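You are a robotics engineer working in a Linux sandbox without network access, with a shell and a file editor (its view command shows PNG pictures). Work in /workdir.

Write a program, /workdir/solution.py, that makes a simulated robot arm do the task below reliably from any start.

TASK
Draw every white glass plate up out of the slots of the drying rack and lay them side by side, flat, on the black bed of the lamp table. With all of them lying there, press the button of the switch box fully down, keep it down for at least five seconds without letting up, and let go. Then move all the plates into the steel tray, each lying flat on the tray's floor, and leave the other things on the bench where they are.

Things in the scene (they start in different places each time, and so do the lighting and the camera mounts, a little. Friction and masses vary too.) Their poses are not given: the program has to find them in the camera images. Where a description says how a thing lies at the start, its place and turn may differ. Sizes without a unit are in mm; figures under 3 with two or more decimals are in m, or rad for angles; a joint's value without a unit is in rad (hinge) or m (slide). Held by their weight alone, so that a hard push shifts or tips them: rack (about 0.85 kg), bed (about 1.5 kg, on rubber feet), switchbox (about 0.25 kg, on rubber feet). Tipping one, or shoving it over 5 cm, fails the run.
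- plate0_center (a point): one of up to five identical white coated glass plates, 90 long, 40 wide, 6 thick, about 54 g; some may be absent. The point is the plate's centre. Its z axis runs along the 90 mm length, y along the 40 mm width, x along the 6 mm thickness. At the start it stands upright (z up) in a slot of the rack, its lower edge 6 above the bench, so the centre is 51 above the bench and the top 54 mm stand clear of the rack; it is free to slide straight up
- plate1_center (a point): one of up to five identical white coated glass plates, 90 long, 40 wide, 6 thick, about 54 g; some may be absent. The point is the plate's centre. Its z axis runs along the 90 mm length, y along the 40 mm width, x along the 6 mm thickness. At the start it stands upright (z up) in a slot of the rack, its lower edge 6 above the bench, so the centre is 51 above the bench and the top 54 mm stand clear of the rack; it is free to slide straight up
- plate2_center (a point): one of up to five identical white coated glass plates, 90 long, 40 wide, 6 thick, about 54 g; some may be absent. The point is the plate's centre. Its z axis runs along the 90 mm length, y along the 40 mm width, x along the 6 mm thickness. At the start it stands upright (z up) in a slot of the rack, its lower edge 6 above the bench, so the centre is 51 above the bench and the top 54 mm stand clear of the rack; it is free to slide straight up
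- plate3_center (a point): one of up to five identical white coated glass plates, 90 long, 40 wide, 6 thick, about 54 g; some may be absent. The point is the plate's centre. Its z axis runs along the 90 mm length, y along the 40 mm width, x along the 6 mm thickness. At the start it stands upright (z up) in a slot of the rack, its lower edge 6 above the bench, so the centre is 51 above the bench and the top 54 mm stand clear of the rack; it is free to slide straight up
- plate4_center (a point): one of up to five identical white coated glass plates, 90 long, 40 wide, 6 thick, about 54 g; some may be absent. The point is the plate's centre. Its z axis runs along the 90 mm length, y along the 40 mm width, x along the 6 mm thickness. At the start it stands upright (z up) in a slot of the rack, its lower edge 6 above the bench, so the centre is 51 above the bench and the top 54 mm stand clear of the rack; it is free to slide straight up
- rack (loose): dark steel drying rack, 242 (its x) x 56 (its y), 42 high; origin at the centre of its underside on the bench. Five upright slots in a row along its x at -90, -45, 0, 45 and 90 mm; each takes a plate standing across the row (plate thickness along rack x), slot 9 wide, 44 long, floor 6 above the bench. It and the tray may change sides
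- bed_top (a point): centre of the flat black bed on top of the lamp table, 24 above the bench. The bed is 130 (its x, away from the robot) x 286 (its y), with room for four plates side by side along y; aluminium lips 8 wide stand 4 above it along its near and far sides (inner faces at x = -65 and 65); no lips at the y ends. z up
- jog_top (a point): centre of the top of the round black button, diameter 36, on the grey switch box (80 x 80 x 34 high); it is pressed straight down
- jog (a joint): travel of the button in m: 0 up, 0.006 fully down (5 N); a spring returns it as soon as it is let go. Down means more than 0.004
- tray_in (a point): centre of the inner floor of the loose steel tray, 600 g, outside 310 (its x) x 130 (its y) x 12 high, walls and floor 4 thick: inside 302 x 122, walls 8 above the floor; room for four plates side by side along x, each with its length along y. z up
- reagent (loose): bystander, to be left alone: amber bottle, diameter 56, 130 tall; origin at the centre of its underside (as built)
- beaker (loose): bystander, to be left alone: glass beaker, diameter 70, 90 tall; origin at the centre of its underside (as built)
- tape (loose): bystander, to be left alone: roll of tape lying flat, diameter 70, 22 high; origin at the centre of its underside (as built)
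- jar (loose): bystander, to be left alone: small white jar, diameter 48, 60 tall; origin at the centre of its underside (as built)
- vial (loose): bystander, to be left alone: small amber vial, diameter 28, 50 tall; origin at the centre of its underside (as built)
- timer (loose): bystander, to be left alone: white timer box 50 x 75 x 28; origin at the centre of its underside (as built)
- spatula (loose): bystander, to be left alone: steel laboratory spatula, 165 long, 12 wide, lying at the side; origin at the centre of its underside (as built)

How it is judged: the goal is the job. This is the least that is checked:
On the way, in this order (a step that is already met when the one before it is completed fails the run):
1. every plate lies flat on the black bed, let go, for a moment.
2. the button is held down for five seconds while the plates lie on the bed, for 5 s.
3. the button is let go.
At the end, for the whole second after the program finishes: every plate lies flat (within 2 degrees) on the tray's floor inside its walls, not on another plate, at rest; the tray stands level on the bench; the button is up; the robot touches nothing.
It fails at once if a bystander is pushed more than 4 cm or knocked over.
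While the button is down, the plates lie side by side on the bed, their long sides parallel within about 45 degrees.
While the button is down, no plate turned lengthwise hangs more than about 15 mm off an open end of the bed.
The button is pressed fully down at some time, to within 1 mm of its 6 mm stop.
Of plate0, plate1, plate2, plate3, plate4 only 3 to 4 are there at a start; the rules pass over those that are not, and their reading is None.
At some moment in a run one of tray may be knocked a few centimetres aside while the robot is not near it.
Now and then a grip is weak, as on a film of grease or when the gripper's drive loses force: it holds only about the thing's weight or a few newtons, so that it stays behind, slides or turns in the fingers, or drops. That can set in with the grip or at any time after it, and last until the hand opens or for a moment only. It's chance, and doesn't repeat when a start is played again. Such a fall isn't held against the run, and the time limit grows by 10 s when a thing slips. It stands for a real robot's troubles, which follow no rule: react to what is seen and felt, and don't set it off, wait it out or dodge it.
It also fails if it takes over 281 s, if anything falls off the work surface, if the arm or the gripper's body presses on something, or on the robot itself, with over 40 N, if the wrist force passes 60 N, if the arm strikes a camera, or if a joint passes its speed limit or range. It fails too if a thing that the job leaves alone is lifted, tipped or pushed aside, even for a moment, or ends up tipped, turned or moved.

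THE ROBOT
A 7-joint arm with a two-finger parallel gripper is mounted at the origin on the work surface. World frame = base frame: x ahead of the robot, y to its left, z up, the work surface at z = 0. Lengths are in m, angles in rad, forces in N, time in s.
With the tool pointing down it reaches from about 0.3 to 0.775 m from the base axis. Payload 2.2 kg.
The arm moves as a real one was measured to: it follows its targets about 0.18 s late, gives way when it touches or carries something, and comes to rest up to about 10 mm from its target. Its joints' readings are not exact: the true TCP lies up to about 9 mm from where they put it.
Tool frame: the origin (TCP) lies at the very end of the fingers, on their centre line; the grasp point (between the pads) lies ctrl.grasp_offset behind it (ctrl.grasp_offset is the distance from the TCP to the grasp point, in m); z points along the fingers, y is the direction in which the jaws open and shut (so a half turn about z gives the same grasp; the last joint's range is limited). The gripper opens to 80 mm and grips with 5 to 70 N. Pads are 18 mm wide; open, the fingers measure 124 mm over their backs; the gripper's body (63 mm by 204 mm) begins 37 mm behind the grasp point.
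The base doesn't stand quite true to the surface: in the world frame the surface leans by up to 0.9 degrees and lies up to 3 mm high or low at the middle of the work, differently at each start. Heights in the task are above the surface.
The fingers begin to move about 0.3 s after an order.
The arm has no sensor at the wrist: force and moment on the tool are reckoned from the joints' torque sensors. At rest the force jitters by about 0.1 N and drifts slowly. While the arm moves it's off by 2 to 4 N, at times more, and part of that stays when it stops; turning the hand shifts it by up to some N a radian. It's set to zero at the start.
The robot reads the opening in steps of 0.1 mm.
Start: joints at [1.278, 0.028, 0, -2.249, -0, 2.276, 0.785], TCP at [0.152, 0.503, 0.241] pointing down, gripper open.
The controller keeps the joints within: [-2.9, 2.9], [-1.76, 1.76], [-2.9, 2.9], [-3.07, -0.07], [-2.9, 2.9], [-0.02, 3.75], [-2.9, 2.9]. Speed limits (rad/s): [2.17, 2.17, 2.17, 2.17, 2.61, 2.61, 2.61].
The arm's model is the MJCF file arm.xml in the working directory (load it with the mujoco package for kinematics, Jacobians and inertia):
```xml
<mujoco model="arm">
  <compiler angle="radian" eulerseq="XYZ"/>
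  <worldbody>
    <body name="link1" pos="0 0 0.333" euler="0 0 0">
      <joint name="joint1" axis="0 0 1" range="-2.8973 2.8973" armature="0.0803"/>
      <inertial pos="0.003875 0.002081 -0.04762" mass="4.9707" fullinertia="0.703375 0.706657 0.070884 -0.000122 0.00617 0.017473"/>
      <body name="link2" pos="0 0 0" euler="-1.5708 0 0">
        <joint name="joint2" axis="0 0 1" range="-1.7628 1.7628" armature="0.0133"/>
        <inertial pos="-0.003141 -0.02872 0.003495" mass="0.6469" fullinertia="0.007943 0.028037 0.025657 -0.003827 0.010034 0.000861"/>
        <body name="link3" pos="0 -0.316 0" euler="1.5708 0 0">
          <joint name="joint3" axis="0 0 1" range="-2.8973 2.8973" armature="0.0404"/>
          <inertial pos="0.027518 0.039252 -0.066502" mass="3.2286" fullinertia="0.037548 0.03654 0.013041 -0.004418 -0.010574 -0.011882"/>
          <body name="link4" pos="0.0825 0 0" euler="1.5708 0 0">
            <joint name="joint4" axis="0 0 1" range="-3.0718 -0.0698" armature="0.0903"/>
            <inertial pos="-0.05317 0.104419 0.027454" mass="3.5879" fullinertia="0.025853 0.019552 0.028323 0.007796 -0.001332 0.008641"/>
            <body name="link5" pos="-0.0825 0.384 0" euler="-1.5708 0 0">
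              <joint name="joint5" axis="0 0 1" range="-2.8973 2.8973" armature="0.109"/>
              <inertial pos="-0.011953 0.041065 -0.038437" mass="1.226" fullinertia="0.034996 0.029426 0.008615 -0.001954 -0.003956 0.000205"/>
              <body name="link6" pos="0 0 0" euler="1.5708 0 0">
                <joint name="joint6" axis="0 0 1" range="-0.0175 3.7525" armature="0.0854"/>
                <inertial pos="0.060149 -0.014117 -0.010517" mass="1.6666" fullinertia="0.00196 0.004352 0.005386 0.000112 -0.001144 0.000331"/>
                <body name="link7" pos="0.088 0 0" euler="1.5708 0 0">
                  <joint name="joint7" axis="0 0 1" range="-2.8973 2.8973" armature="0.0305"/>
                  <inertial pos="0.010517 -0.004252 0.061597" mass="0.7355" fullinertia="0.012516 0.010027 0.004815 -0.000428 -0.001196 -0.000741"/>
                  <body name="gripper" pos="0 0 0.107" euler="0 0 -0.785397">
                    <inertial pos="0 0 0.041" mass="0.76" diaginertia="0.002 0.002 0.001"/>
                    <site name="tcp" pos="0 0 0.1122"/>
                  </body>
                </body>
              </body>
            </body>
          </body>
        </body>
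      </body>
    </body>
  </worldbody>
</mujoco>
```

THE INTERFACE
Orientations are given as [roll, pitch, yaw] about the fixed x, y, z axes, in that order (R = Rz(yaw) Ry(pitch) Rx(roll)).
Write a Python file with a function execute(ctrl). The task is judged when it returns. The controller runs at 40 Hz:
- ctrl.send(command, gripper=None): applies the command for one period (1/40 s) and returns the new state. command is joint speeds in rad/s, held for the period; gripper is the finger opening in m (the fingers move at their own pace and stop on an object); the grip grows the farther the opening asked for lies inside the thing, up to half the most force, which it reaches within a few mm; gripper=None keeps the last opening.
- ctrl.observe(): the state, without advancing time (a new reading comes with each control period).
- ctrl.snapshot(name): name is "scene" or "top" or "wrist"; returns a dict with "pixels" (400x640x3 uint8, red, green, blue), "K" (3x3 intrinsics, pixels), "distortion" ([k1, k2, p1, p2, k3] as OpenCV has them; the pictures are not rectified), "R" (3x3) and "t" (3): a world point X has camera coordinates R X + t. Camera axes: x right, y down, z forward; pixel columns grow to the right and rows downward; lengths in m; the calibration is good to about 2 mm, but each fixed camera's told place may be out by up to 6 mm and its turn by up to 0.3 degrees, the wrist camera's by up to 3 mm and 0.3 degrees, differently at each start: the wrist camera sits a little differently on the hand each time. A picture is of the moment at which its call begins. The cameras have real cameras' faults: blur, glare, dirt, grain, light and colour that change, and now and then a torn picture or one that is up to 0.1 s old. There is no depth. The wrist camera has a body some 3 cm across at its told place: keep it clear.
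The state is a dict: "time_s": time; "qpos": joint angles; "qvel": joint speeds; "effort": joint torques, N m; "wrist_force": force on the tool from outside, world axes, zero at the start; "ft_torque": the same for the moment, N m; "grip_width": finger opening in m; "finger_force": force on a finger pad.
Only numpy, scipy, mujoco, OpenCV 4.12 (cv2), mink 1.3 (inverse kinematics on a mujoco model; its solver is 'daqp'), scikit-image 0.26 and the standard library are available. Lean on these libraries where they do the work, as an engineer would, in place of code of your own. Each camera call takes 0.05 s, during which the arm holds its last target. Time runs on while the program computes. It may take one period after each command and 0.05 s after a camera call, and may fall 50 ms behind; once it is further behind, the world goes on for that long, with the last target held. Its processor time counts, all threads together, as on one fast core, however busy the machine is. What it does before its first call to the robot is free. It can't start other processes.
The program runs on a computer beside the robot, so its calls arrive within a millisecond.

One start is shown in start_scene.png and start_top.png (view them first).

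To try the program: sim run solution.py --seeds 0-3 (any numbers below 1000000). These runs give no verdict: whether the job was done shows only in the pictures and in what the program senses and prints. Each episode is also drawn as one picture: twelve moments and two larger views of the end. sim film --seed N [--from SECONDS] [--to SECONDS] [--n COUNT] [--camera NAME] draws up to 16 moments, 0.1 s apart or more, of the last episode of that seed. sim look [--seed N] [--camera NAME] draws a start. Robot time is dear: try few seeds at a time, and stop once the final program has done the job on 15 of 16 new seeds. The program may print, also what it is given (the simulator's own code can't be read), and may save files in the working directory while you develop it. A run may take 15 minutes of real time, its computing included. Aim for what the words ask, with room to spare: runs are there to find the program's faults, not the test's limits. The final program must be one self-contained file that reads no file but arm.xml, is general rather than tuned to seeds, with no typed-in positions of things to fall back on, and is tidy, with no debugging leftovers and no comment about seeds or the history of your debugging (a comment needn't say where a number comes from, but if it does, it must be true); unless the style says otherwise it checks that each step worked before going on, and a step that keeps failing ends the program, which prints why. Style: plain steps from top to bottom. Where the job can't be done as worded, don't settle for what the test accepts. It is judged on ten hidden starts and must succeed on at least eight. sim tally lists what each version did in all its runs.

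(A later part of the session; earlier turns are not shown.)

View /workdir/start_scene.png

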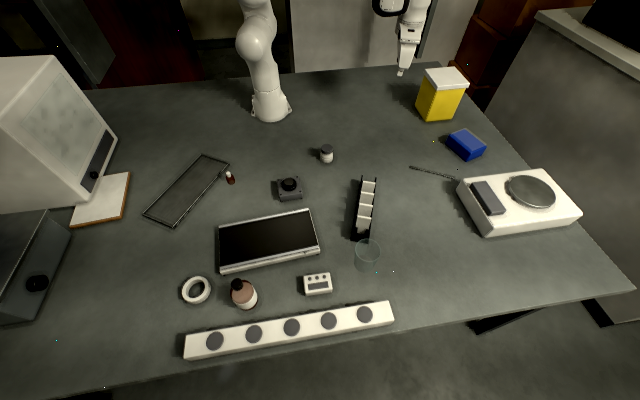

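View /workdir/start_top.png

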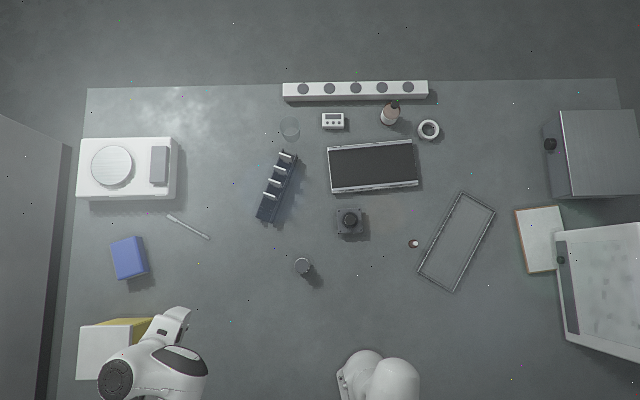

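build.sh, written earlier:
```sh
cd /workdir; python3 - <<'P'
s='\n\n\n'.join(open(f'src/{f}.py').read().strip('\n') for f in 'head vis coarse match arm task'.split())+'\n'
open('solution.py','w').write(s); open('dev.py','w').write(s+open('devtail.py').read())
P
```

```bash
cd /workdir && sh build.sh; wc -l src/*.py solution.py; cat src/task.py
```

```bash
cd /workdir && cat src/head.py src/arm.py; sim tally
```

```text
   270 src/arm.py
   204 src/coarse.py
    97 src/head.py
    30 src/kin.py
    88 src/match.py
   663 src/task.py
    52 src/vis.py
  1384 solution.py
  2788 total
# ---------------------------------------------------------------- the bench

HAND_BOXES = (((0, 0, -0.086), (0.0315, 0.102, 0.040)),              # body: centre and half sizes in tool axes
              ((0.068, 0, -0.091), (0.018, 0.018, 0.018)))           # camera
STRAY_HEIGHT = 0.02                                # about where a fallen plate shows on the bench map


class Bench:
    """Where everything is. The fixed cameras give the first guesses."""

    def __init__(self, top, scene):
        self.first_plan = top.plan(STRAY_HEIGHT)
        glint = cv2.blur(self.first_plan, (2, 2)) - cv2.medianBlur(self.first_plan.astype(np.uint8), 81)
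        self.bright = cv2.dilate(glint, np.ones((3, 3))) > 40     # things that could pass for a fallen plate
        self.bed = spot_bed(top)
        taken = [(self.bed, 0.17, 0.31)]
        self.rack = spot_rack(top, scene, away_from(taken))
        taken.append((self.rack, 0.27, 0.085))
        wide = [(pose, length + 0.07, width + 0.07) for pose, length, width in taken]
        self.tray = spot_tray(top, away_from(wide), np.arange(-90, 90, 2))
        taken.append((self.tray, 0.33, 0.15))
        tape = spot_tape(top, scene, away_from(taken, reach=0.9))
        taken.append((tape, 0.10, 0.10))
        self.button = spot_button(top, scene, away_from([(p, a + 0.03, b + 0.03) for p, a, b in taken]))
        taken.append((self.button, 0.11, 0.11))
        box = self.button.moved(0, 0, -BUTTON_HEIGHT)
        for view in (top, scene):
            for body in (self.bed.apply(block(*BED_HOUSING, -BED_SIZE[2], LIP_HEIGHT)),
                         self.rack.apply(block(*RACK_SIZE[:2], 0, RACK_SIZE[2])),
                         self.rack.apply(block(0.186, PLATE_WIDTH, 0, PLATE_TOP)),
                         self.tray.apply(block(*TRAY_SIZE[:2], -TRAY_WALL, TRAY_SIZE[2] - TRAY_WALL)),
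                         box.apply(drum(BOX_RADIUS, 0, COLLAR_HEIGHT)), tape.apply(drum(0.035, 0, 0.022))):
                view.blank(body)
        self.posts = spot_bystanders(top, scene, taken) + [
            (box, BUTTON_RADIUS, BUTTON_HEIGHT), (box, BOX_RADIUS, BOX_HEIGHT), (tape, 0.035, 0.022)]
        self.slots = list(RACK_SLOTS)              # those that may still hold a plate
        self.surely_full = set()                   # those whose plate is plain to see from high above
        self.on_bed = []                           # poses of the plates lying there
        self.in_tray = []                          # the plates' places, in the tray's frame
        self.fallen = []                           # where plates fell that are still to be fetched
        self.felt = []                             # points where the fingers met something unforeseen

    @property
    def tray_row(self):
        """The tray's frame turned like the bed's: x along the plates, y along the row."""
        return level(*self.tray.p, outward(self.tray.p, self.tray.yaw + np.pi / 2))

    def tray_plates(self):
        return [level(*self.tray.at(*place), self.tray_row.yaw) for place in self.in_tray]

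    def placed(self):
        return self.on_bed + self.tray_plates()

    def obstacles(self):
        """Points on everything that could be in the way of the hand, the fingers or a sliding plate."""
        parts = [pose.apply(drum(radius + 0.008, 0, height)) for pose, radius, height in self.posts]
        parts += [self.rack.apply(outline(*RACK_SIZE)), self.bed.apply(outline(*BED_HOUSING, -0.004))]
        # Lips and rim are taken a little high, so that an error in height cannot hide them.
        parts += [self.tray.apply(TRAY_EDGES.points) + 0.005 * UP]
        parts += [self.bed.moved(s * (BED_SIZE[0] + LIP_WIDTH) / 2, 0, LIP_HEIGHT + 0.002)
                  .apply(outline(LIP_WIDTH, BED_SIZE[1], 0)) for s in (-1, 1)]
        parts += [self.rack.moved(x, 0, 0).apply(outline(PLATE_THICK, PLATE_WIDTH, z))
                  for x in self.slots for z in (0.07, PLATE_TOP)]
        parts += [plate.apply(LYING_EDGES.points) for plate in self.placed()]
        return np.concatenate(parts + self.felt)

    def headroom(self, start, goal):
        """The height at which to carry something between two stances."""
        path = route(start, goal, np.linspace(0, 1, 30))[:, :2]
        tops = [pose.p[2] + height for pose, radius, height in self.posts
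                if np.linalg.norm(path - pose.p[:2], axis=1).min() < radius + 0.07]
        return max([self.bed.p[2] - BED_SIZE[2] + PLATE_TOP] + tops) + 0.025


def clearance(at, obstacles):
    """How far the hand stays from the obstacles in a stance; negative if it would hit one."""
    local = tool_pose(at).local(obstacles)
    return min((np.abs(local - centre) - half).max(1).min() for centre, half in HAND_BOXES)


def next_place(count, taken, limit, pitch, room):
    """Where along a row to put the next of count plates, given the places already taken.

    Of all the rows within the limit and wider than the pitch, the best leaves room(place) for the
    hand and gaps for the fingers. It is filled without a break, starting at its roomier end."""
    def rows(places, left):
        if left == 0:
            yield ()
            return
        for place in places:
            for rest in rows([p for p in places if p > place + pitch], left - 1):
                yield (place, *rest)

    def merit(row):
        places = sorted([*row, *taken])
        gap = min([0.068, *np.diff(places)])
        return (sum(rooms[p] for p in row) + 0.6 * gap + 1.5 * min(gap, 0.060)
                + 0.3 * min(limit - max(np.abs(row)), 0.016) - 0.03 * (places[-1] - places[0]))

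    rooms = {p: min(room(p), 0.012) for p in np.arange(-limit, limit + 1e-6, 0.004)}
    free = [p for p in rooms if all(abs(p - other) > pitch for other in taken)]
    for fewer in range(count):                     # rather a place for this plate than for none
        row = max(rows(free, count - fewer), key=merit, default=None)
        if row and taken:
            return min(row, key=lambda p: np.abs(np.subtract(taken, p)).min())
        if row:
            return max(row[0], row[-1], key=room)
    raise Failure("there is no room left in the row for another plate")


def travel(arm, bench, goal, hanging=0.0):
    """Up, across and down to a stance, with a load that hangs so far below the TCP."""
    height = bench.headroom(arm.at, goal) + hanging
    arm.rise(height)
    if goal[2] < height:
        arm.move(stance((*goal[:2], height), *goal[3:]))
    arm.move(goal)


# ---------------------------------------------------------------- getting ready

TRIES = 4
SEEN = 2.5                                         # edge contrast from which a thing counts as seen


def calibrate_wrist_camera(arm):
    """The pads are at a known place in the hand: where they appear shows how the camera sits."""
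    for _ in range(TRIES):
        view, tool = arm.picture("wrist"), arm.pose
        pads, quality = match(view, pad_edges(arm.state["grip_width"]), tool, [0.008, 0.006, 0.006, 0, 0, 0])
        if quality > SEEN:
            arm.camera = pads.local(view.eye)
            return
        arm.move(arm.at + [0.05, -0.03, 0, 0, 0])   # another background
    raise Failure("the wrist camera does not show the fingertips")


def measure_bed(arm, bench):
    rough = bench.bed
    for height, spans in ((0.22, [0.03, 0.03, 0.015, 0, 0, 0.08]), (0.14, [0.01, 0.01, 0.006, 0, 0, 0.03])):
        travel(arm, bench, arm.camera_over(bench.bed, 0.045, height))
        bench.bed, quality = match(arm.look(), BED_EDGES, bench.bed, spans)
        if quality < SEEN:
            raise Failure("the bed is not where the top camera shows it")
    shift = bench.bed.p - rough.p                  # from the fixed cameras' frame to the arm's
    bench.posts = [(pose.moved(*shift), radius, height) for pose, radius, height in bench.posts]
    bench.rack, bench.tray, bench.button = [Pose(t.p + shift, t.R) for t in (bench.rack, bench.tray, bench.button)]


def measure_rack(arm, bench):
    for _ in range(TRIES):
        travel(arm, bench, arm.camera_over(bench.rack, 0.075, 0.28))
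        view, before = arm.look(), bench.rack
        rack, _ = match(view, RACK_EDGES, before, [0.03, 0.03, 0, 0, 0, 0.12])
        bench.rack, _ = match(view, RACK_EDGES, rack, [0.006, 0.004, 0.012, 0, 0, 0.03])
        if np.linalg.norm(rack.p - before.p) < 0.016:
            tops = {slot: bench.rack.moved(slot, 0, PLATE_TOP) for slot in RACK_SLOTS}
            bench.surely_full = {slot for slot, top in tops.items()
                                 if match(view, STANDING_EDGES, top, [0.003, 0.004, 0, 0, 0, 0])[1] > 4}
            return
    raise Failure("the rack is not where the top camera shows it")


# ---------------------------------------------------------------- from the rack to the bed

FOOT_START, FOOT_END = 0.050, 0.040                # along the bed's x, while a plate is laid down


def see_standing_plate(arm, bench, slot):
    """The top of the plate in a slot, measured from straight above; None if the slot is empty."""
    expected = bench.rack.moved(slot, 0, PLATE_TOP)
    arm.opening = 0.060
    travel(arm, bench, arm.camera_over(expected, 0.002, 0.05))
    top, quality = match(arm.look(), STANDING_EDGES, expected, [0.012, 0.012, 0.006, 0, 0, 0.06])
    if quality < (0.3 if slot in bench.surely_full else 1.2):   # the hand's shadow can dim a plate a lot
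        return None
    for _ in range(TRIES):
        top = level(*top.p[:2], expected.p[2], top.yaw)
        arm.move(arm.camera_over(top, 0, 0.03))
        view = arm.look()
        top, _ = match(view, STANDING_EDGES, top, [0.004, 0.004, 0.007, 0, 0, 0.04])
        if abs(top.local(view.eye)[0]) < 0.003:    # further off, a face of the plate blurs its top edge
            break
    bench.rack = level(*top.at(-slot, 0, 0)[:2], bench.rack.p[2], top.yaw)
    return level(*top.p[:2], (top.p[2] + expected.p[2]) / 2, top.yaw)   # both views tell the height about as well


def draw_plate(arm, top):
    """Grip a standing plate by its edges and draw it straight up; False if it did not come firmly."""
    grasp = stance(top.at(GRIP_OFFSET, 0, -GRIP_DEPTH), top.yaw)
    arm.move(grasp + [0, 0, 0.026, 0, 0])
    arm.move(grasp, speed=0.05)
    arm.settle()
    arm.last_held = top.p
    arm.grip(SQUEEZE)
    arm.rise(grasp[2] + 0.022, speed=0.04)         # the foot is still in the slot
    if arm.firm:
        arm.rise(grasp[2] + 0.05, speed=0.05)
    elif arm.holding:
        arm.move(grasp, speed=0.05)
        arm.grip(0.060)
    return arm.holding


def laying_stance(bed, place, slope, foot, leg=LEG):
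    """The stance in which the plate, at that slope, has its foot on the bed at x = foot."""
    pivot = bed.at(foot - leg * np.cos(slope) + PLATE_THICK / 2 * np.sin(slope), place,
                   leg * np.sin(slope) + PLATE_THICK / 2 * np.cos(slope))
    return stance(pivot - tool_pose(stance(pivot, bed.yaw, -LEAN)).R @ PIVOT, bed.yaw, -LEAN)


def place_on_bed(bench):
    bed, obstacles = bench.bed, bench.obstacles()

    def room(place):
        return min(clearance(laying_stance(bed, place, 0.05, FOOT_END), obstacles),
                   clearance(stance(bed.at(0, place, 0), bed.yaw), obstacles))

    taken = [bed.local(plate.p)[1] for plate in bench.on_bed]
    return next_place(max(1, MOST_PLATES - len(taken)), taken, 0.116, 0.0585, room)


def lay_on_bed(arm, bench):
    """Carry the hanging plate to the bed and pivot it down; where it should lie, or None if it was lost."""
    bed, place = bench.bed, place_on_bed(bench)
    slope = np.pi / 2 - LEAN
    travel(arm, bench, laying_stance(bed, place, slope, 0.035) + [0, 0, 0.025, 0, 0], hanging=LEG - 0.005)
    if not arm.holding:
        return None

    # A weak grip may have let the plate slide or turn: see how it hangs now.
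    view, tool = arm.look(), arm.pose
    guess = Pose(tool.at(*PIVOT), tool.R @ np.array([[0, 0, 1], [0, -1, 0], [1, 0, 0]]))
    plate, quality = match(view, HANGING_EDGES, guess, [0.012, 0.002, 0.004, 0, 0.6, 0.02])
    leg = LEG
    if quality > SEEN:
        foot = bed.local(plate.at(LEG, 0, 0)) - bed.local(guess.p)
        leg, slope = np.hypot(foot[0], foot[2]), np.arctan2(-foot[2], foot[0])

    # The foot is dragged a little towards the robot all the way, so that the plate cannot jam.
    start = laying_stance(bed, place, slope, FOOT_START, leg)
    arm.move(start + [0, 0, 0.006, 0, 0], speed=0.1)
    arm.move(start, speed=0.05)
    arc = [laying_stance(bed, place, slope + (0.13 - slope) * u, FOOT_START + (FOOT_END - FOOT_START) * u, leg) for u in ease(3.0)]
    arm.follow(arc, limit=18)
    arm.touch_down(arm.at[2] - bed.p[2] + 0.008, force=4.5)
    held = arm.holding
    arm.grip(RELEASE)
    arm.rise(arm.at[2] + 0.02, speed=0.08)
    return bed.moved(FOOT_END - PLATE_LENGTH / 2, place, 0) if held else None


def check_on_bed(bench, view, expected):
    """Whether a plate lies on the bed near where it is expected, square and clear of the lips and
    its neighbours; it is noted if so."""
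    plate, quality = match(view, LYING_EDGES, expected, [0.02, 0.015, 0.005, 0, 0, 0.25])
    corners = np.abs(bench.bed.local(plate.apply(block(PLATE_LENGTH, PLATE_WIDTH, 0, 0))))
    good = (quality > SEEN and np.all(corners[:, :2] < np.array(BED_SIZE[:2]) / 2)
            and all(abs(plate.local(other.p)[1]) > 0.052 for other in bench.on_bed))
    if good:
        bench.on_bed.append(plate)
    return good


def look_at(arm, bench, plate):
    travel(arm, bench, arm.camera_over(plate, 0.035, 0.10))
    return arm.look()


def stray_to_bed(arm, bench, near):
    for _ in range(TRIES):
        fetch_stray_plate(arm, bench, near)
        expected = set_down(arm, bench, bench.bed.moved(0, place_on_bed(bench), 0))
        if expected and check_on_bed(bench, look_at(arm, bench, expected), expected):
            return
        near = arm.last_held
    raise Failure("a plate could not be laid on the bed")


def rack_to_bed(arm, bench, slot):
    """Empty one slot of the rack onto the bed."""
    top = see_standing_plate(arm, bench, slot)
    bench.slots.remove(slot)
    bench.surely_full.discard(slot)
    if top is None:
        return
    for _ in range(TRIES):
        expected = lay_on_bed(arm, bench) if draw_plate(arm, top) else None
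        if expected and check_on_bed(bench, look_at(arm, bench, expected), expected):
            return
        print("A plate slipped on its way to the bed.")
        over_slot = np.linalg.norm(bench.rack.local(arm.last_held)[:2] - [slot, 0]) < 0.02
        top = see_standing_plate(arm, bench, slot) if over_slot else None
        if top is None:
            break
    else:
        raise Failure("a plate will not come out of the rack")

    # A plate on the bed is in the way of the others. Elsewhere, the others are in its way.
    plate, _ = find_stray_plate(arm, bench, arm.last_held)
< truncated lines 310-347 >
...02 * abs(along), at, PLATE_WIDTH + left + right, room))
    return max(options, key=lambda option: option[0])[1:]


def pick_up(arm, bench, plate, caution=0.012):
    """Grip a lying plate across its width and lift it; False if it did not come firmly.

    The fingers feel their way down from the height given as caution."""
    obstacles = bench.obstacles()
    at, arm.opening, room = choose_grasp(plate, obstacles)
    if room < 0:
        return False
    travel(arm, bench, at + [0, 0, 0.045, 0, 0])
    model = ON_STEEL_EDGES if in_tray(bench, plate.p) else LYING_EDGES
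    plate, quality = match(arm.look(), model, plate, [0.01, 0.01, 0.004, 0, 0, 0.12])
    at, arm.opening, room = choose_grasp(plate, obstacles)
    if quality < 1 or room < -0.001:
        return False
    arm.move(at + [0, 0, caution, 0, 0], speed=0.1)
    arm.settle(0.0012)
    height = arm.touch_down(caution + 0.003)
    if height is not None and height > at[2] + 0.0045:
        bench.felt.append(arm.pose.apply(np.array([[0, s * (arm.opening / 2 + 0.005), 0] for s in (-1, 1)])))
        return False
    grasp = arm.at
    arm.overhang, arm.droop = -plate.local(at[:3])[0], abs(plate.R[2, 0]) * PLATE_LENGTH * 0.8
    arm.grip(SQUEEZE)
    arm.rise(grasp[2] + 0.015, speed=0.05)
    if arm.holding and not arm.firm:
        arm.touch_down(0.016)
        arm.grip(RELEASE)
    return arm.holding


def set_down(arm, bench, spot):
    """Carry a lying plate to a spot and set it down; where it should lie, or None if it was lost."""
    above = 0.02 + arm.droop
    travel(arm, bench, stance(spot.at(-arm.overhang, 0, above), spot.yaw), hanging=arm.droop)
    if not arm.holding:
        return None
    arm.settle(0.0012)
    height = arm.touch_down(above + 0.012)
    if height is not None and height > spot.p[2] + 0.005:   # it slopes in the fingers: press it flat
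        height = arm.touch_down(above, force=12)
    held = arm.holding and height is not None
    arm.grip(RELEASE)
    arm.rise(arm.at[2] + 0.02, speed=0.08)
    return level(*spot.p[:2], height, spot.yaw) if held else None


# ---------------------------------------------------------------- plates that got away

def stray_area(bench):
    """Where on the bench map the middle of a fallen plate could be."""
    free = away_from([(plate, 0.05, 0.024) for plate in bench.placed()], reach=0.8)
    return free & (~bench.bright | within(bench.bed, *BED_HOUSING) | within(bench.tray, *TRAY_SIZE[:2]))


def see_stray_plate(arm, bench, near):
    """A fallen plate near a point and whether it stands on its long edge, or None."""
    area = level(*near[:2], bench.bed.p[2] - BED_SIZE[2] + STRAY_HEIGHT, np.arctan2(near[1], near[0]))
    allowed = within(area, 0.24, 0.36) & stray_area(bench)
    if not allowed.any():
        return None
    travel(arm, bench, arm.camera_over(area, 0.065, 0.28))
    view = arm.look()
    plans = view.plan(area.p[2]), view.plan(area.p[2], view.clear)

    plate = spot_plate(*plans, allowed, area.p[2], PLATE_WIDTH)
    plate, _ = match(view, LYING_EDGES, plate, [0.012, 0.012, 0.025, 0, 0, 0.15])
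    travel(arm, bench, arm.camera_over(plate, 0.035, 0.14))
    view = arm.look()
    plate, _ = match(view, LYING_EDGES, plate, [0.016, 0.012, 0.025, 0, 0.6, 0.15])
    plate, quality = match(view, LYING_EDGES, plate, [0.005, 0.004, 0.012, 0.25, 0.25, 0.06])
    if quality > SEEN and all(np.linalg.norm(other.p - plate.p) > 0.005 for other in bench.placed()):
        return plate, False

    for pose, (a, b, _) in ((bench.bed, BED_SIZE), (bench.tray, TRAY_SIZE)):   # lips and rims are bright strips too
        allowed &= within(pose, a - 0.02, b - 0.02) | ~within(pose, a + 0.03, b + 0.02)
    plate = spot_plate(*plans, allowed, area.p[2] - STRAY_HEIGHT + 0.01, PLATE_THICK)
    for span in (0.022, 0.008):
        travel(arm, bench, arm.camera_over(plate, 0.035, 0.16))
        plate, quality = match(arm.look(), ON_EDGE_EDGES, plate, [span, span, span, 0, 8 * span, 8 * span])
    return (plate, True) if quality > 3.5 else None


def find_stray_plate(arm, bench, near):
    """Look where the plate fell, then wherever the top camera shows something bright and new."""
    found = see_stray_plate(arm, bench, near)
    if found:
        return found
    travel(arm, bench, arm.home)
    change = arm.picture("top").plan(STRAY_HEIGHT) - bench.first_plan
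    change = mean(change, 0, 0, 0.02, 0.02) - mean(change, 0, 0, 0.12, 0.12)
    allowed = stray_area(bench) & away_from([(plate, 0.11, 0.065) for plate in bench.placed()], reach=0.8)
    for _ in range(TRIES):
        spot = level(*peak(change, allowed), 0, 0)
        found = see_stray_plate(arm, bench, spot.p)
        if found:
            return found
        allowed &= ~within(spot, 0.16, 0.16)
    raise Failure("a plate that slipped cannot be found")


def shove(points, step, obstacles):
    """How near the points come to the obstacles, seen from above, while they slide by a step."""
    near = obstacles[np.linalg.norm(obstacles[:, :2] - points[:, :2].mean(0), axis=1) < 0.18]
    swept = np.concatenate([points + share * step for share in np.linspace(0.2, 1, 5)])
    return cKDTree(np.r_[near[:, :2], [[0, 0]]]).query(swept[:, :2])[0].min()


def freest_azimuth(points, obstacles):
    """The turn of the upright hand that leaves it most room at all the points, and that room."""
    bearing = np.arctan2(points[0][1], points[0][0])
    room, azimuth = max((min(min(clearance(stance(p, a), obstacles), 0.02) for p in points) - 0.001 * abs(a - bearing), a)
                        for a in bearing + np.radians(np.arange(-105, 106, 15)))
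    return azimuth, room


def slide_clear(arm, bench, plate):
    """Press the shut fingers on a plate that has no room beside it, and slide it to where it has."""
    obstacles = bench.obstacles()
    standing = obstacles[obstacles[:, 2] > plate.p[2] + 0.003]
    rim, middle = plate.apply(LYING_EDGES.points), plate.at(0, 0, PLATE_THICK)
    options = []
    for angle in np.radians(np.arange(0, 360, 30)):
        for way in (0.015, 0.03, 0.05, 0.075):
            step = way * np.array([np.cos(angle), np.sin(angle), 0])
            room = choose_grasp(Pose(plate.p + step, plate.R), obstacles)[2]
            if 0.33 < np.hypot(*(middle + step)[:2]) < 0.76:
                options.append((min(room, 0.004) + min(shove(rim, step, standing), 0.005) - 0.02 * way, step))
    step = max(options, key=lambda option: option[0])[1]
    choices = [(*freest_azimuth([p, p + step], obstacles), p)
               for p in (plate.at(along, 0, PLATE_THICK) for along in (0, -0.015, 0.015, -0.03, 0.03))]
    azimuth, room, point = max(choices, key=lambda choice: min(choice[1], 0.004))
    if room < 0:
        raise Failure("a fallen plate lies where the hand cannot get at it")
    arm.opening = 0.008
    travel(arm, bench, stance(point + 0.04 * UP, azimuth))
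    if arm.touch_down(0.05) is not None:
        arm.drag(step)
    arm.rise(arm.at[2] + 0.02, speed=0.08)
    return plate.p + step


def topple(arm, bench, plate):
    """Push over a plate that stands on its long edge, towards the side with more room."""
    obstacles = bench.obstacles()
    standing = obstacles[obstacles[:, 2] > plate.p[2] + 0.003]
    side = max((-1, 1), key=lambda s: shove(plate.apply(ON_EDGE_EDGES.points), 0.05 * s * plate.R[:, 1], standing))
    start, end = [plate.at(0, side * y, PLATE_WIDTH - 0.008) for y in (-0.028, 0.004)]
    azimuth, room = freest_azimuth([start, end], obstacles)
    if room < 0:
        raise Failure("a fallen plate stands where the hand cannot get at it")
    arm.opening = 0.0
    travel(arm, bench, stance(start + 0.03 * UP, azimuth))
    if arm.touch_down(0.03) is None:
        arm.move(stance(end, azimuth), speed=0.04)
    return plate.at(0, side * 0.025, 0)


def fetch_stray_plate(arm, bench, near):
    """Find a plate that got away and take it into the hand."""
    for _ in range(TRIES + 2):
        arm.opening = 0.058
        plate, on_edge = find_stray_plate(arm, bench, near)
        if on_edge:
            near = topple(arm, bench, plate)
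        elif choose_grasp(plate, bench.obstacles())[2] < 0.001:
            near = slide_clear(arm, bench, plate)
        elif pick_up(arm, bench, plate, caution=0.04):
            bench.felt.clear()
            return
        else:
            near = plate.p
    raise Failure("a plate that slipped could not be picked up again")


# ---------------------------------------------------------------- the button

def press_button(arm, bench):
    """Press the button to its stop, keep it there for six seconds, and let go."""
    for _ in range(TRIES):
        arm.opening = 0.0
        button = level(*bench.button.p, np.arctan2(bench.button.p[1], bench.button.p[0]))
        for ahead, height, span in ((0.03, 0.11, 0.025), (0.008, 0.07, 0.008)):
            travel(arm, bench, arm.camera_over(button, ahead, height))
            button, _ = match(arm.look(), BUTTON_EDGES, button, [span, span, 0.006, 0, 0, 0])
        bench.button = button
        arm.move(stance(button.at(0, 0, 0.018), button.yaw))
        arm.settle()

        unloaded, touch = arm.force, None
        for push in arm.sink(0.05, 0.012):
            if touch is None and (arm.state["finger_force"] > 0.3 or push > 4):
                touch = arm.pose.p[2]
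            if arm.state["finger_force"] > 3.2 or push > 9:   # more than the button's spring gives
                break
        pressed = False
        if touch is not None:
            bottom = arm.lean(11.0, unloaded, 0.8)[-1]
            pressed = touch - bottom > 0.0045 and arm.lean(11.0, unloaded, 5.5).max() < bottom + 0.001
        arm.relax()
        arm.rise(arm.at[2] + 0.025, speed=0.05)
        if pressed:
            return
        print("The button did not go down and stay down; trying again.")
    raise Failure("the button could not be held down")


# ---------------------------------------------------------------- from the bed to the tray

def measure_tray(arm, bench):
    """Find the tray afresh, as it may have been knocked aside, and the plates in it; returns the view."""
    for _ in range(TRIES):
        travel(arm, bench, arm.camera_over(bench.tray_row, 0.05, 0.21))
        view, before = arm.look(), bench.tray
        if arm.holding:
            view.blank(arm.pose.apply(block(PLATE_LENGTH, PLATE_WIDTH, -PLATE_THICK, 0)), 6)
        tray = spot_tray(view, within(before, 0.2, 0.2), np.degrees(before.yaw) + np.arange(-30, 31, 2), before.p[2])
        bench.tray, quality = match(view, TRAY_EDGES, tray, [0.016, 0.016, 0 if bench.in_tray else 0.008, 0, 0, 0.04])
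        if quality > 0.5 and np.linalg.norm(bench.tray.p - before.p) < 0.025:
            break
    else:
        raise Failure("the tray cannot be found")
    for index, expected in enumerate(bench.tray_plates()):
        plate, quality = match(view, ON_STEEL_EDGES, expected, [0, 0.016, 0, 0, 0, 0.12])
        if quality > 1.5:
            bench.in_tray[index] = bench.tray.local(plate.p)
    return view


def place_in_tray(bench):
    row, obstacles = bench.tray_row, bench.obstacles()
    taken = [row.local(plate.p)[1] for plate in bench.tray_plates()]

    def spot(place):
        """Far out, a plate goes on the robot's side of the row's middle line."""
        point = row.at(0, place, 0)
        inward = np.clip(np.hypot(*point[:2]) - 0.775, 0, 0.008)
        return row.moved(-inward, place, 0)

    def room(place):
        point = spot(place).p
        radius = np.hypot(*point[:2])
        return min(clearance(stance(point, row.yaw), obstacles), 0.795 - radius, radius - 0.31)

    return spot(next_place(len(bench.on_bed) + 1, taken, 0.108, 0.0555, room))


def check_in_tray(bench, view, expected):
    """Whether a plate lies within the tray's walls near where it is expected; it is noted if so."""
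    plate, quality = match(view, ON_STEEL_EDGES, expected, [0.012, 0.012, 0.008, 0, 0, 0.15])
    corners = np.abs(bench.tray.local(plate.apply(block(PLATE_LENGTH, PLATE_WIDTH, 0, 0))))
    good = (quality > 1 and np.all(corners[:, :2] < np.array(TRAY_SIZE[:2]) / 2 - TRAY_WALL + 0.002)
            and all(abs(plate.local(other.p)[1]) > PLATE_WIDTH for other in bench.tray_plates()))
    if good:
        bench.in_tray.append(bench.tray.local(plate.p) * [1, 1, 0])
    return good


def carry_to_tray(arm, bench, near):
    """Lay the plate in the hand, or else the one lost near a point, in the tray."""
    for _ in range(TRIES):
        if not arm.holding:
            print("A plate slipped on its way to the tray.")
            fetch_stray_plate(arm, bench, near)
        measure_tray(arm, bench)
        expected = set_down(arm, bench, place_in_tray(bench)) if arm.holding else None
        if expected and not bench.in_tray:         # touch tells the floor's height better than sight
            bench.tray = level(*bench.tray.p[:2], expected.p[2], bench.tray.yaw)
        if expected and check_in_tray(bench, look_at(arm, bench, expected), expected):
            return
        near = arm.last_held
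    raise Failure("a plate could not be laid in the tray")


def bed_to_tray(arm, bench):
    """Move the plate that is nearest the tray from the bed into the tray."""
    plate = bench.on_bed.pop(np.argmin([np.linalg.norm(other.p - bench.tray.p) for other in bench.on_bed]))
    pick_up(arm, bench, plate)
    carry_to_tray(arm, bench, plate.p)


def review_tray(arm, bench):
    """See that all plates lie in the tray, and put right any that have been struck."""
    for _ in range(TRIES):
        view = measure_tray(arm, bench)
        laid, bench.in_tray = bench.tray_plates(), []
        doubtful = [plate for plate in laid if not check_in_tray(bench, view, plate)]
        moved = [plate for plate in doubtful if not check_in_tray(bench, look_at(arm, bench, plate), plate)]
        if not moved:
            return
        for plate in moved:
            carry_to_tray(arm, bench, plate.p)
    raise Failure("the plates do not all lie in the tray")


# ---------------------------------------------------------------- the job

def execute(ctrl):
    arm = Arm(ctrl)
    try:
        bench = Bench(arm.picture("top"), arm.picture("scene"))
        calibrate_wrist_camera(arm)
        measure_bed(arm, bench)
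        measure_rack(arm, bench)

        for slot in RACK_SLOTS:
            if len(bench.on_bed) + len(bench.fallen) < MOST_PLATES:
                rack_to_bed(arm, bench, slot)
        bench.slots.clear()
        while bench.fallen:
            stray_to_bed(arm, bench, bench.fallen.pop())
        if len(bench.on_bed) < FEWEST_PLATES:
            raise Failure(f"only {len(bench.on_bed)} plates were found in the rack")
        review_bed(arm, bench)

        press_button(arm, bench)

        while bench.on_bed:
            bed_to_tray(arm, bench)
        review_tray(arm, bench)
        print(f"Done: {len(bench.in_tray)} plates exposed and laid in the tray.")
    except Failure as reason:
        print(f"Stopped: {reason}.")
```

```text
"""Glass plates: out of the rack, flat on the lamp table, five seconds of light, into the tray.

The fixed cameras give a rough map of the bench; the wrist camera measures each thing just before
the hand goes to it; heights are found by touch. A plate is always gripped across its width. The
wrist cannot turn an upright plate flat by itself, so the plate's foot is set on the bed and the
plate pivots between the pads while the hand comes down along an arc.
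"""
from collections import deque, namedtuple

import cv2
import mink
import mujoco
import numpy as np
from scipy.spatial import cKDTree
from scipy.spatial.transform import Rotation

cv2.setNumThreads(1)

# Sizes in metres.
PLATE_LENGTH, PLATE_WIDTH, PLATE_THICK = 0.090, 0.040, 0.006
PLATE_TOP = 0.096                                  # above the bench, standing in the rack
FEWEST_PLATES, MOST_PLATES = 3, 4
RACK_SIZE = (0.242, 0.056, 0.042)
RACK_SLOTS = (-0.090, -0.045, 0.0, 0.045, 0.090)
BED_SIZE = (0.130, 0.286, 0.024)
BED_HOUSING = (0.166, 0.294)
LIP_WIDTH, LIP_HEIGHT = 0.008, 0.004
TRAY_SIZE = (0.310, 0.130, 0.012)
TRAY_WALL = 0.004
BOX_RADIUS, BOX_HEIGHT = 0.046, 0.034              # the switch box, whichever way it is turned
BUTTON_RADIUS, BUTTON_HEIGHT = 0.018, 0.058
COLLAR_RADIUS, COLLAR_HEIGHT = 0.026, 0.044        # the ring round the button
PAD_HALF, FINGER_THICK = 0.0087, 0.0145            # at the fingertip
UP = np.array([0.0, 0.0, 1.0])

# How a plate is held.
SQUEEZE, RELEASE = 0.030, 0.046                    # openings that grip a plate firmly and just free it
GRIP_DEPTH, GRIP_OFFSET = 0.014, 0.0035            # a standing plate's top in the pads, and behind their middle
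PIVOT = np.array([-GRIP_OFFSET, 0, -GRIP_DEPTH / 2])
LEG = PLATE_LENGTH - GRIP_DEPTH / 2                # from the pivot to the plate's foot
LEAN = np.radians(27)                              # of the hand while it lays a plate down


class Failure(Exception):
    """A step that could not be done."""


# ---------------------------------------------------------------- geometry

def rot(axis, angle):
    return Rotation.from_euler(axis, angle).as_matrix()


class Pose(namedtuple("Pose", "p R")):
    """A rigid frame: origin p and axes R."""

    def at(self, *local):
        return self.p + self.R @ np.array(local)

    def moved(self, *local):
        return Pose(self.at(*local), self.R)

    def apply(self, points):
        return points @ self.R.T + self.p

    def local(self, points):
        return (points - self.p) @ self.R

    @property
    def yaw(self):
        return np.arctan2(self.R[1, 0], self.R[0, 0])


def level(x, y, z, yaw):
    return Pose(np.array([x, y, z]), rot("z", yaw))


def outward(point, yaw):
    """Of the two directions along a line through the point, the one leading away from the robot."""
    bearing = np.arctan2(point[1], point[0])
    return bearing + (yaw - bearing + np.pi / 2) % np.pi - np.pi / 2


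def block(length, width, low, high):
    return np.array([[x * length / 2, y * width / 2, z] for x in (-1, 1) for y in (-1, 1) for z in (low, high)])


def outline(length, width, z):
    """Points round a level rectangle, a few millimetres apart."""
    corners = [(x * length / 2, y * width / 2, z) for x, y in ((1, 1), (-1, 1), (-1, -1), (1, -1), (1, 1))]
    return np.concatenate([np.linspace(a, b, round(np.linalg.norm(np.subtract(a, b)) / 0.005), endpoint=False)
                           for a, b in zip(corners, corners[1:])])


def drum(radius, low, high):
    return np.array([[radius * np.cos(a), radius * np.sin(a), z]
                     for a in np.arange(0, 2 * np.pi, np.pi / 16) for z in np.linspace(low, high, 4)])
# ---------------------------------------------------------------- the arm

TICK = 1 / 40


def stance(point, azimuth, tilt=0.0):
    """Where the hand is: the TCP, the side its camera is on, and how far it leans to that side."""
    return np.array([*point, azimuth, tilt])


def tool_pose(at):
    return Pose(at[:3], rot("z", at[3]) @ np.diag([1.0, -1.0, -1.0]) @ rot("y", -at[4]))


def route(start, goal, shares):
    """Stances between two stances, swinging round the base."""
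    ends = np.array([[np.hypot(*s[:2]), np.arctan2(s[1], s[0]), *s[2:]] for s in (start, goal)])
    path = ends[0] + np.outer(shares, ends[1] - ends[0])
    path[:, :2] = path[:, :1] * np.c_[np.cos(path[:, 1]), np.sin(path[:, 1])]
    return path


def ease(seconds):
    u = np.linspace(0, 1, round(seconds / TICK) + 1)[1:]
    return u ** 3 * (10 - 15 * u + 6 * u * u)


class Arm:
    """Moves the hand accurately by offsetting the targets of the arm's own soft, lagging servo."""

    # The servo as identified from a recorded motion: springs and dampers at the joints and at the
    # flange, dry friction in the joints, and a delay.
    JOINT_SPRING = np.diag([40.0, 30, 50, 25, 35, 25, 10])
    JOINT_DAMPER = np.diag([5.0, 7.5, 6.2, 6.2, 3.8, 2.5, 1.2])
    FLANGE_SPRING = np.diag([400.0] * 3 + [15.0] * 3)
    FLANGE_DAMPER = np.diag([36.0] * 3 + [2.2] * 3)
    FRICTION = np.array([0.8, 1.0, 0.75, 1.15, 1.0, 0.5, 0.54])
    DELAY = 3
    # What the wrist's joint readings lack, fitted to views of the same things from many poses.
    READING_OFFSET = np.array([0, 0, 0, 0, 0.020, -0.018, 0])

    def __init__(self, ctrl):
        self.ctrl = ctrl
        self.model = mujoco.MjModel.from_xml_path("arm.xml")
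        self.bounds = self.model.jnt_range.T + [[0.04], [-0.04]]
        self.model.jnt_range[:] += [0.08, -0.08]
        self.model.jnt_range[[2, 4]] = -0.9, 0.9
        self.model.jnt_range[3, 1] = -0.8          # the elbow never straightens; the hand leans out instead
        self.data = mujoco.MjData(self.model)
        self.config = mink.Configuration(self.model)
        self.limits = [mink.ConfigurationLimit(self.model)]
        self.tool = mink.FrameTask("tcp", "site", position_cost=8.0, orientation_cost=0.3, lm_damping=1.0)
        self.posture = mink.PostureTask(self.model, cost=[0, 0, 0.015, 0, 0.07, 0, 0])   # keeps the wrist from flipping
        self.posture.set_target(np.zeros(7))
        self.state = ctrl.observe()
        self.target = self.q
        self.wanted = deque([self.target] * (self.DELAY + 2), self.DELAY + 2)
        self.trim = self.free_trim = np.zeros(7)    # integral term, now and after the last free move
        self.forces = deque([np.zeros(3)] * 4, 4)
        self.at = stance(self.pose.p, self.pose.yaw)
        self.home = self.at
        self.opening = 0.08
        self.camera = None                         # the wrist camera's true place, in tool axes
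        self.overhang = self.droop = 0.0           # a lying plate in the hand: middle ahead of, end below the TCP
        self.weakened = False                      # whether the present grip has lost force at some time
        self.last_held = None                      # where the fingers last had a plate

    @property
    def q(self):
        return self.state["qpos"] + self.READING_OFFSET

    @property
    def pose(self):
        return self.forward(self.q)

    @property
    def force(self):
        return np.mean(self.forces, 0)

    @property
    def holding(self):
        return self.opening < PLATE_WIDTH and abs(self.state["grip_width"] - PLATE_WIDTH) < 0.003

    @property
    def firm(self):
        return self.holding and not self.weakened

    def forward(self, q):
        self.data.qpos[:] = q
        mujoco.mj_kinematics(self.model, self.data)
        return Pose(self.data.site_xpos[0].copy(), self.data.site_xmat[0].reshape(3, 3).copy())

    def solve(self, at, seed, rounds=4):
        """Joint angles for a stance, near the seed; None if it is out of reach."""
        pose = tool_pose(at)
        self.config.update(seed)
        self.tool.set_target(mink.SE3.from_rotation_and_translation(mink.SO3.from_matrix(pose.R), pose.p))
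        for _ in range(rounds):
            step = mink.solve_ik(self.config, [self.tool, self.posture], 1.0, "daqp", 1e-4, limits=self.limits)
            self.config.integrate_inplace(step, 1.0)
        miss, lean = np.linalg.norm(self.tool.compute_error(self.config).reshape(2, 3), axis=1)
        return self.config.q.copy() if miss < 0.003 and lean < 0.2 else None

    def servo(self, q):
        """The servo's stiffness and damping in joint space at q; leaves the model's data at q."""
        self.data.qpos[:] = q
        mujoco.mj_forward(self.model, self.data)
        jacobian = np.zeros((6, 7))
        mujoco.mj_jacBody(self.model, self.data, jacobian[:3], jacobian[3:], self.model.body("gripper").id)
        return (jacobian.T @ self.FLANGE_SPRING @ jacobian + self.JOINT_SPRING,
                jacobian.T @ self.FLANGE_DAMPER @ jacobian + self.JOINT_DAMPER)

    def send(self, target):
        speed = np.clip((np.clip(target, *self.bounds) - self.target) / TICK, -1.9, 1.9)
        self.target = self.target + speed * TICK
        self.state = self.ctrl.send(speed, gripper=self.opening)
        self.forces.append(self.state["wrist_force"])
        if self.holding:
            self.last_held = self.pose.p
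            self.weakened |= self.state["finger_force"] < 15

    def step(self, at):
        """One control period towards a stance."""
        q = self.wanted[-1] if np.array_equal(at, self.at) else self.solve(at, self.wanted[-1])
        if q is None:
            raise Failure(f"the hand cannot reach {np.round(at[:3], 3)}")
        self.at = at
        self.wanted.append(q)
        speed = (q - self.wanted[-2]) / TICK
        acceleration = (q - 2 * self.wanted[-2] + self.wanted[-3]) / TICK ** 2
        error = self.wanted[1] - self.q
        speed_error = (self.wanted[1] - self.wanted[0]) / TICK - self.state["qvel"]
        self.trim = np.clip(self.trim + 5 * TICK * error, -0.08, 0.08)

        spring, damper = self.servo(q)
        torque = np.zeros(7)
        mujoco.mj_mulM(self.model, self.data, torque, np.clip(acceleration, -4, 4))
        torque += damper @ speed + 0.7 * self.FRICTION * np.tanh((speed + 6 * error) / 0.01)
        self.send(q + np.linalg.solve(spring, torque) + self.trim + 0.8 * error + 0.06 * speed_error)

    def wait(self, seconds):
        for _ in range(round(seconds / TICK)):
            self.step(self.at)

    def settle(self, tolerance=0.0006):
        for _ in range(40):
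            self.step(self.at)
            if np.linalg.norm(self.pose.p - self.at[:3]) < tolerance and np.abs(self.state["qvel"]).max() < 0.015:
                break

    def relax(self, lift=0.0):
        """Stop pushing: take the present place, raised by lift, as the wanted one."""
        at = stance(self.pose.p + lift * UP, *self.at[3:])
        q = self.solve(at, self.wanted[-1])
        if q is not None:
            self.at = at
            self.wanted.extend([q] * self.wanted.maxlen)
        self.trim = self.free_trim

    def follow(self, path, limit):
        """Follow the stances; stop and return False if the force changes by more than the limit."""
        before = self.force
        for at in path:
            self.step(at)
            if np.linalg.norm(self.force - before) > limit:
                self.relax()
                return False
        return True

    def move(self, goal, speed=0.25):
        joints = [self.wanted[-1]]
        for at in route(self.at, goal, np.arange(1, 9) / 8):
            joints.append(self.solve(at, joints[-1], 12))
            if joints[-1] is None:
                raise Failure(f"the hand cannot reach {np.round(at[:3], 3)}")
        way = np.linalg.norm(goal[:3] - self.at[:3])
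        turn = 8 * np.abs(np.diff(joints, axis=0)).max()
        seconds = max(0.35 + way / speed, 0.3 + turn / 0.8, 2.8 * np.sqrt(way))
        if not self.follow(route(self.at, goal, ease(seconds)), limit=22):
            raise Failure(f"the hand ran into something at {np.round(self.pose.p, 3)}")
        self.free_trim = self.trim

    def rise(self, height, speed=0.25):
        if height > self.at[2] + 0.001:
            self.move(stance((*self.at[:2], height), *self.at[3:]), speed)

    def sink(self, depth, speed):
        """Go down steadily, yielding after each period the rise in upward force."""
        start, lowered, pushes = self.at, 0.0, []
        while lowered < depth:
            lowered += TICK * speed * min(1, (len(pushes) + 1) / 6)
            self.step(start - [0, 0, lowered, 0, 0])
            pushes.append(self.force[2])
            yield pushes[-1] - np.median(pushes[:12])

    def touch_down(self, depth, force=5.0):
        """Sink until something is met, then stop pushing; the TCP's height there, or None."""
        empty = not self.holding
        for push in self.sink(depth, 0.018):
            if push > force or (empty and self.state["finger_force"] > 0.5):
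                height = self.pose.p[2]
                self.relax(0.0008)
                return height
        self.settle(0.001)
        return None

    def lean(self, force, unloaded, seconds):
        """Press straight down with a force, reckoned from the unloaded reading; the TCP's heights meanwhile."""
        spring, _ = self.servo(self.q)
        jacobian = np.zeros((3, 7))
        mujoco.mj_jacSite(self.model, self.data, jacobian, None, 0)
        start, extra, heights = self.target, np.zeros(3), []
        for _ in range(round(seconds / TICK)):
            extra = np.clip(extra + 3 * TICK * (self.force - unloaded - force * UP), [-5, -5, -15], [5, 5, 3])
            self.send(start + np.linalg.solve(spring, jacobian.T @ extra))
            heights.append(self.pose.p[2])
        return np.array(heights)

    def drag(self, step, force=3.0):
        """Move sideways by a step while keeping a light force on what the fingertips have touched."""
        self.wait(0.3)
        start, unloaded, depth = self.at, self.force[2], 0.002
        for share in np.r_[np.zeros(20), ease(0.6 + np.linalg.norm(step) / 0.035)]:
            load = max(self.force[2] - unloaded - 2, 2 * self.state["finger_force"])
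            depth = np.clip(depth + 0.004 * TICK * (force - load), -0.01, 0.02)
            self.trim = self.free_trim
            self.step(start + [*(share * step[:2]), -depth, 0, 0])
            if np.linalg.norm(self.force) > 18:
                break
        self.relax(0.002)

    def grip(self, opening):
        """Open or close the fingers and wait until they have stopped."""
        self.opening = opening
        self.wait(0.4)
        for _ in range(40):
            before = self.state["grip_width"]
            self.wait(0.1)
            if abs(self.state["grip_width"] - before) < 0.0003:
                break
        self.weakened = False

    def camera_over(self, pose, ahead, height):
        """The stance with the camera over a point ahead of the pose's origin and the TCP at a height above it."""
        x, y, _ = self.camera
        point = level(*pose.p, pose.yaw).at(ahead - x, y, height)
        radius = np.hypot(*point[:2])
        point[:2] *= np.clip(radius, 0.33, 0.775) / radius
        return stance(point, pose.yaw)

    def picture(self, camera):
        self.settle(0.002)
        self.wait(0.1)
        view = View([self.ctrl.snapshot(camera) for _ in range(3)])
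        self.state = self.ctrl.observe()
        if camera == "wrist":                      # its told pose follows the uncorrected readings
            told, tool = self.forward(self.state["qpos"]), self.pose
            eye = tool.apply(told.local(view.eye))
            view.R = view.R @ told.R @ tool.R.T
            view.t = -view.R @ eye
        return view

    def look(self):
        """The wrist camera's view, corrected for how it sits on the hand, with the fingers blanked."""
        view, tool = self.picture("wrist"), self.pose
        view.t = -view.R @ tool.at(*self.camera)
        for side in (-1, 1):
            across = side * (self.state["grip_width"] / 2 + 0.03)
            view.blank(tool.moved(0, across, 0).apply(block(2 * PAD_HALF, 0.06, -0.04, 0)))
        return view
versions 1-3: 37 runs
version 4, ex1.py: 1 runs, on seeds 4; peak wrist force 1 N, highest fall 0 mm, largest shift of a thing to be left alone 0 mm
version 5, ex2.py: 1 runs, on seeds 4; peak wrist force 12 N, highest fall 0 mm, largest shift of a thing to be left alone 0 mm
version 6, dev.py: 1 runs, on seeds 2; peak wrist force 1 N, highest fall 0 mm, largest shift of a thing to be left alone 0 mm
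version 7, dev.py: 1 runs, on seeds 2; peak wrist force 19 N, highest fall 0 mm, largest shift of a thing to be left alone 0 mm
version 8, dev.py: 4 runs, on seeds 4-7; peak wrist force 16 N, highest fall 0 mm, largest shift of a thing to be left alone 2 mm
version 9, dev.py: 4 runs, on seeds 8-11; peak wrist force 15 N, highest fall 0 mm, largest shift of a thing to be left alone 1 mm
version 10, drop.py: 4 runs, on seeds 12-15; peak wrist force 0 N, highest fall 0 mm, largest shift of a thing to be left alone 0 mm
version 11, drop.py: 3 runs, on seeds 12-14; peak wrist force 41 N, highest fall 83 mm, largest shift of a thing to be left alone 17 mm
version 12, drop.py: 3 runs, on seeds 12-14; peak wrist force 18 N, highest fall 166 mm, largest shift of a thing to be left alone 0 mm
version 13, dev.py: 4 runs, on seeds 12,20,24,30; peak wrist force 17 N, highest fall 0 mm, largest shift of a thing to be left alone 0 mm
version 14, dev.py: 2 runs, on seeds 12,20; peak wrist force 13 N, highest fall 2 mm, largest shift of a thing to be left alone 0 mm
version 15, droop.py: 1 runs, on seeds 5; peak wrist force 23 N, highest fall 0 mm, largest shift of a thing to be left alone 0 mm
The program as it stands hasn't run.
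```

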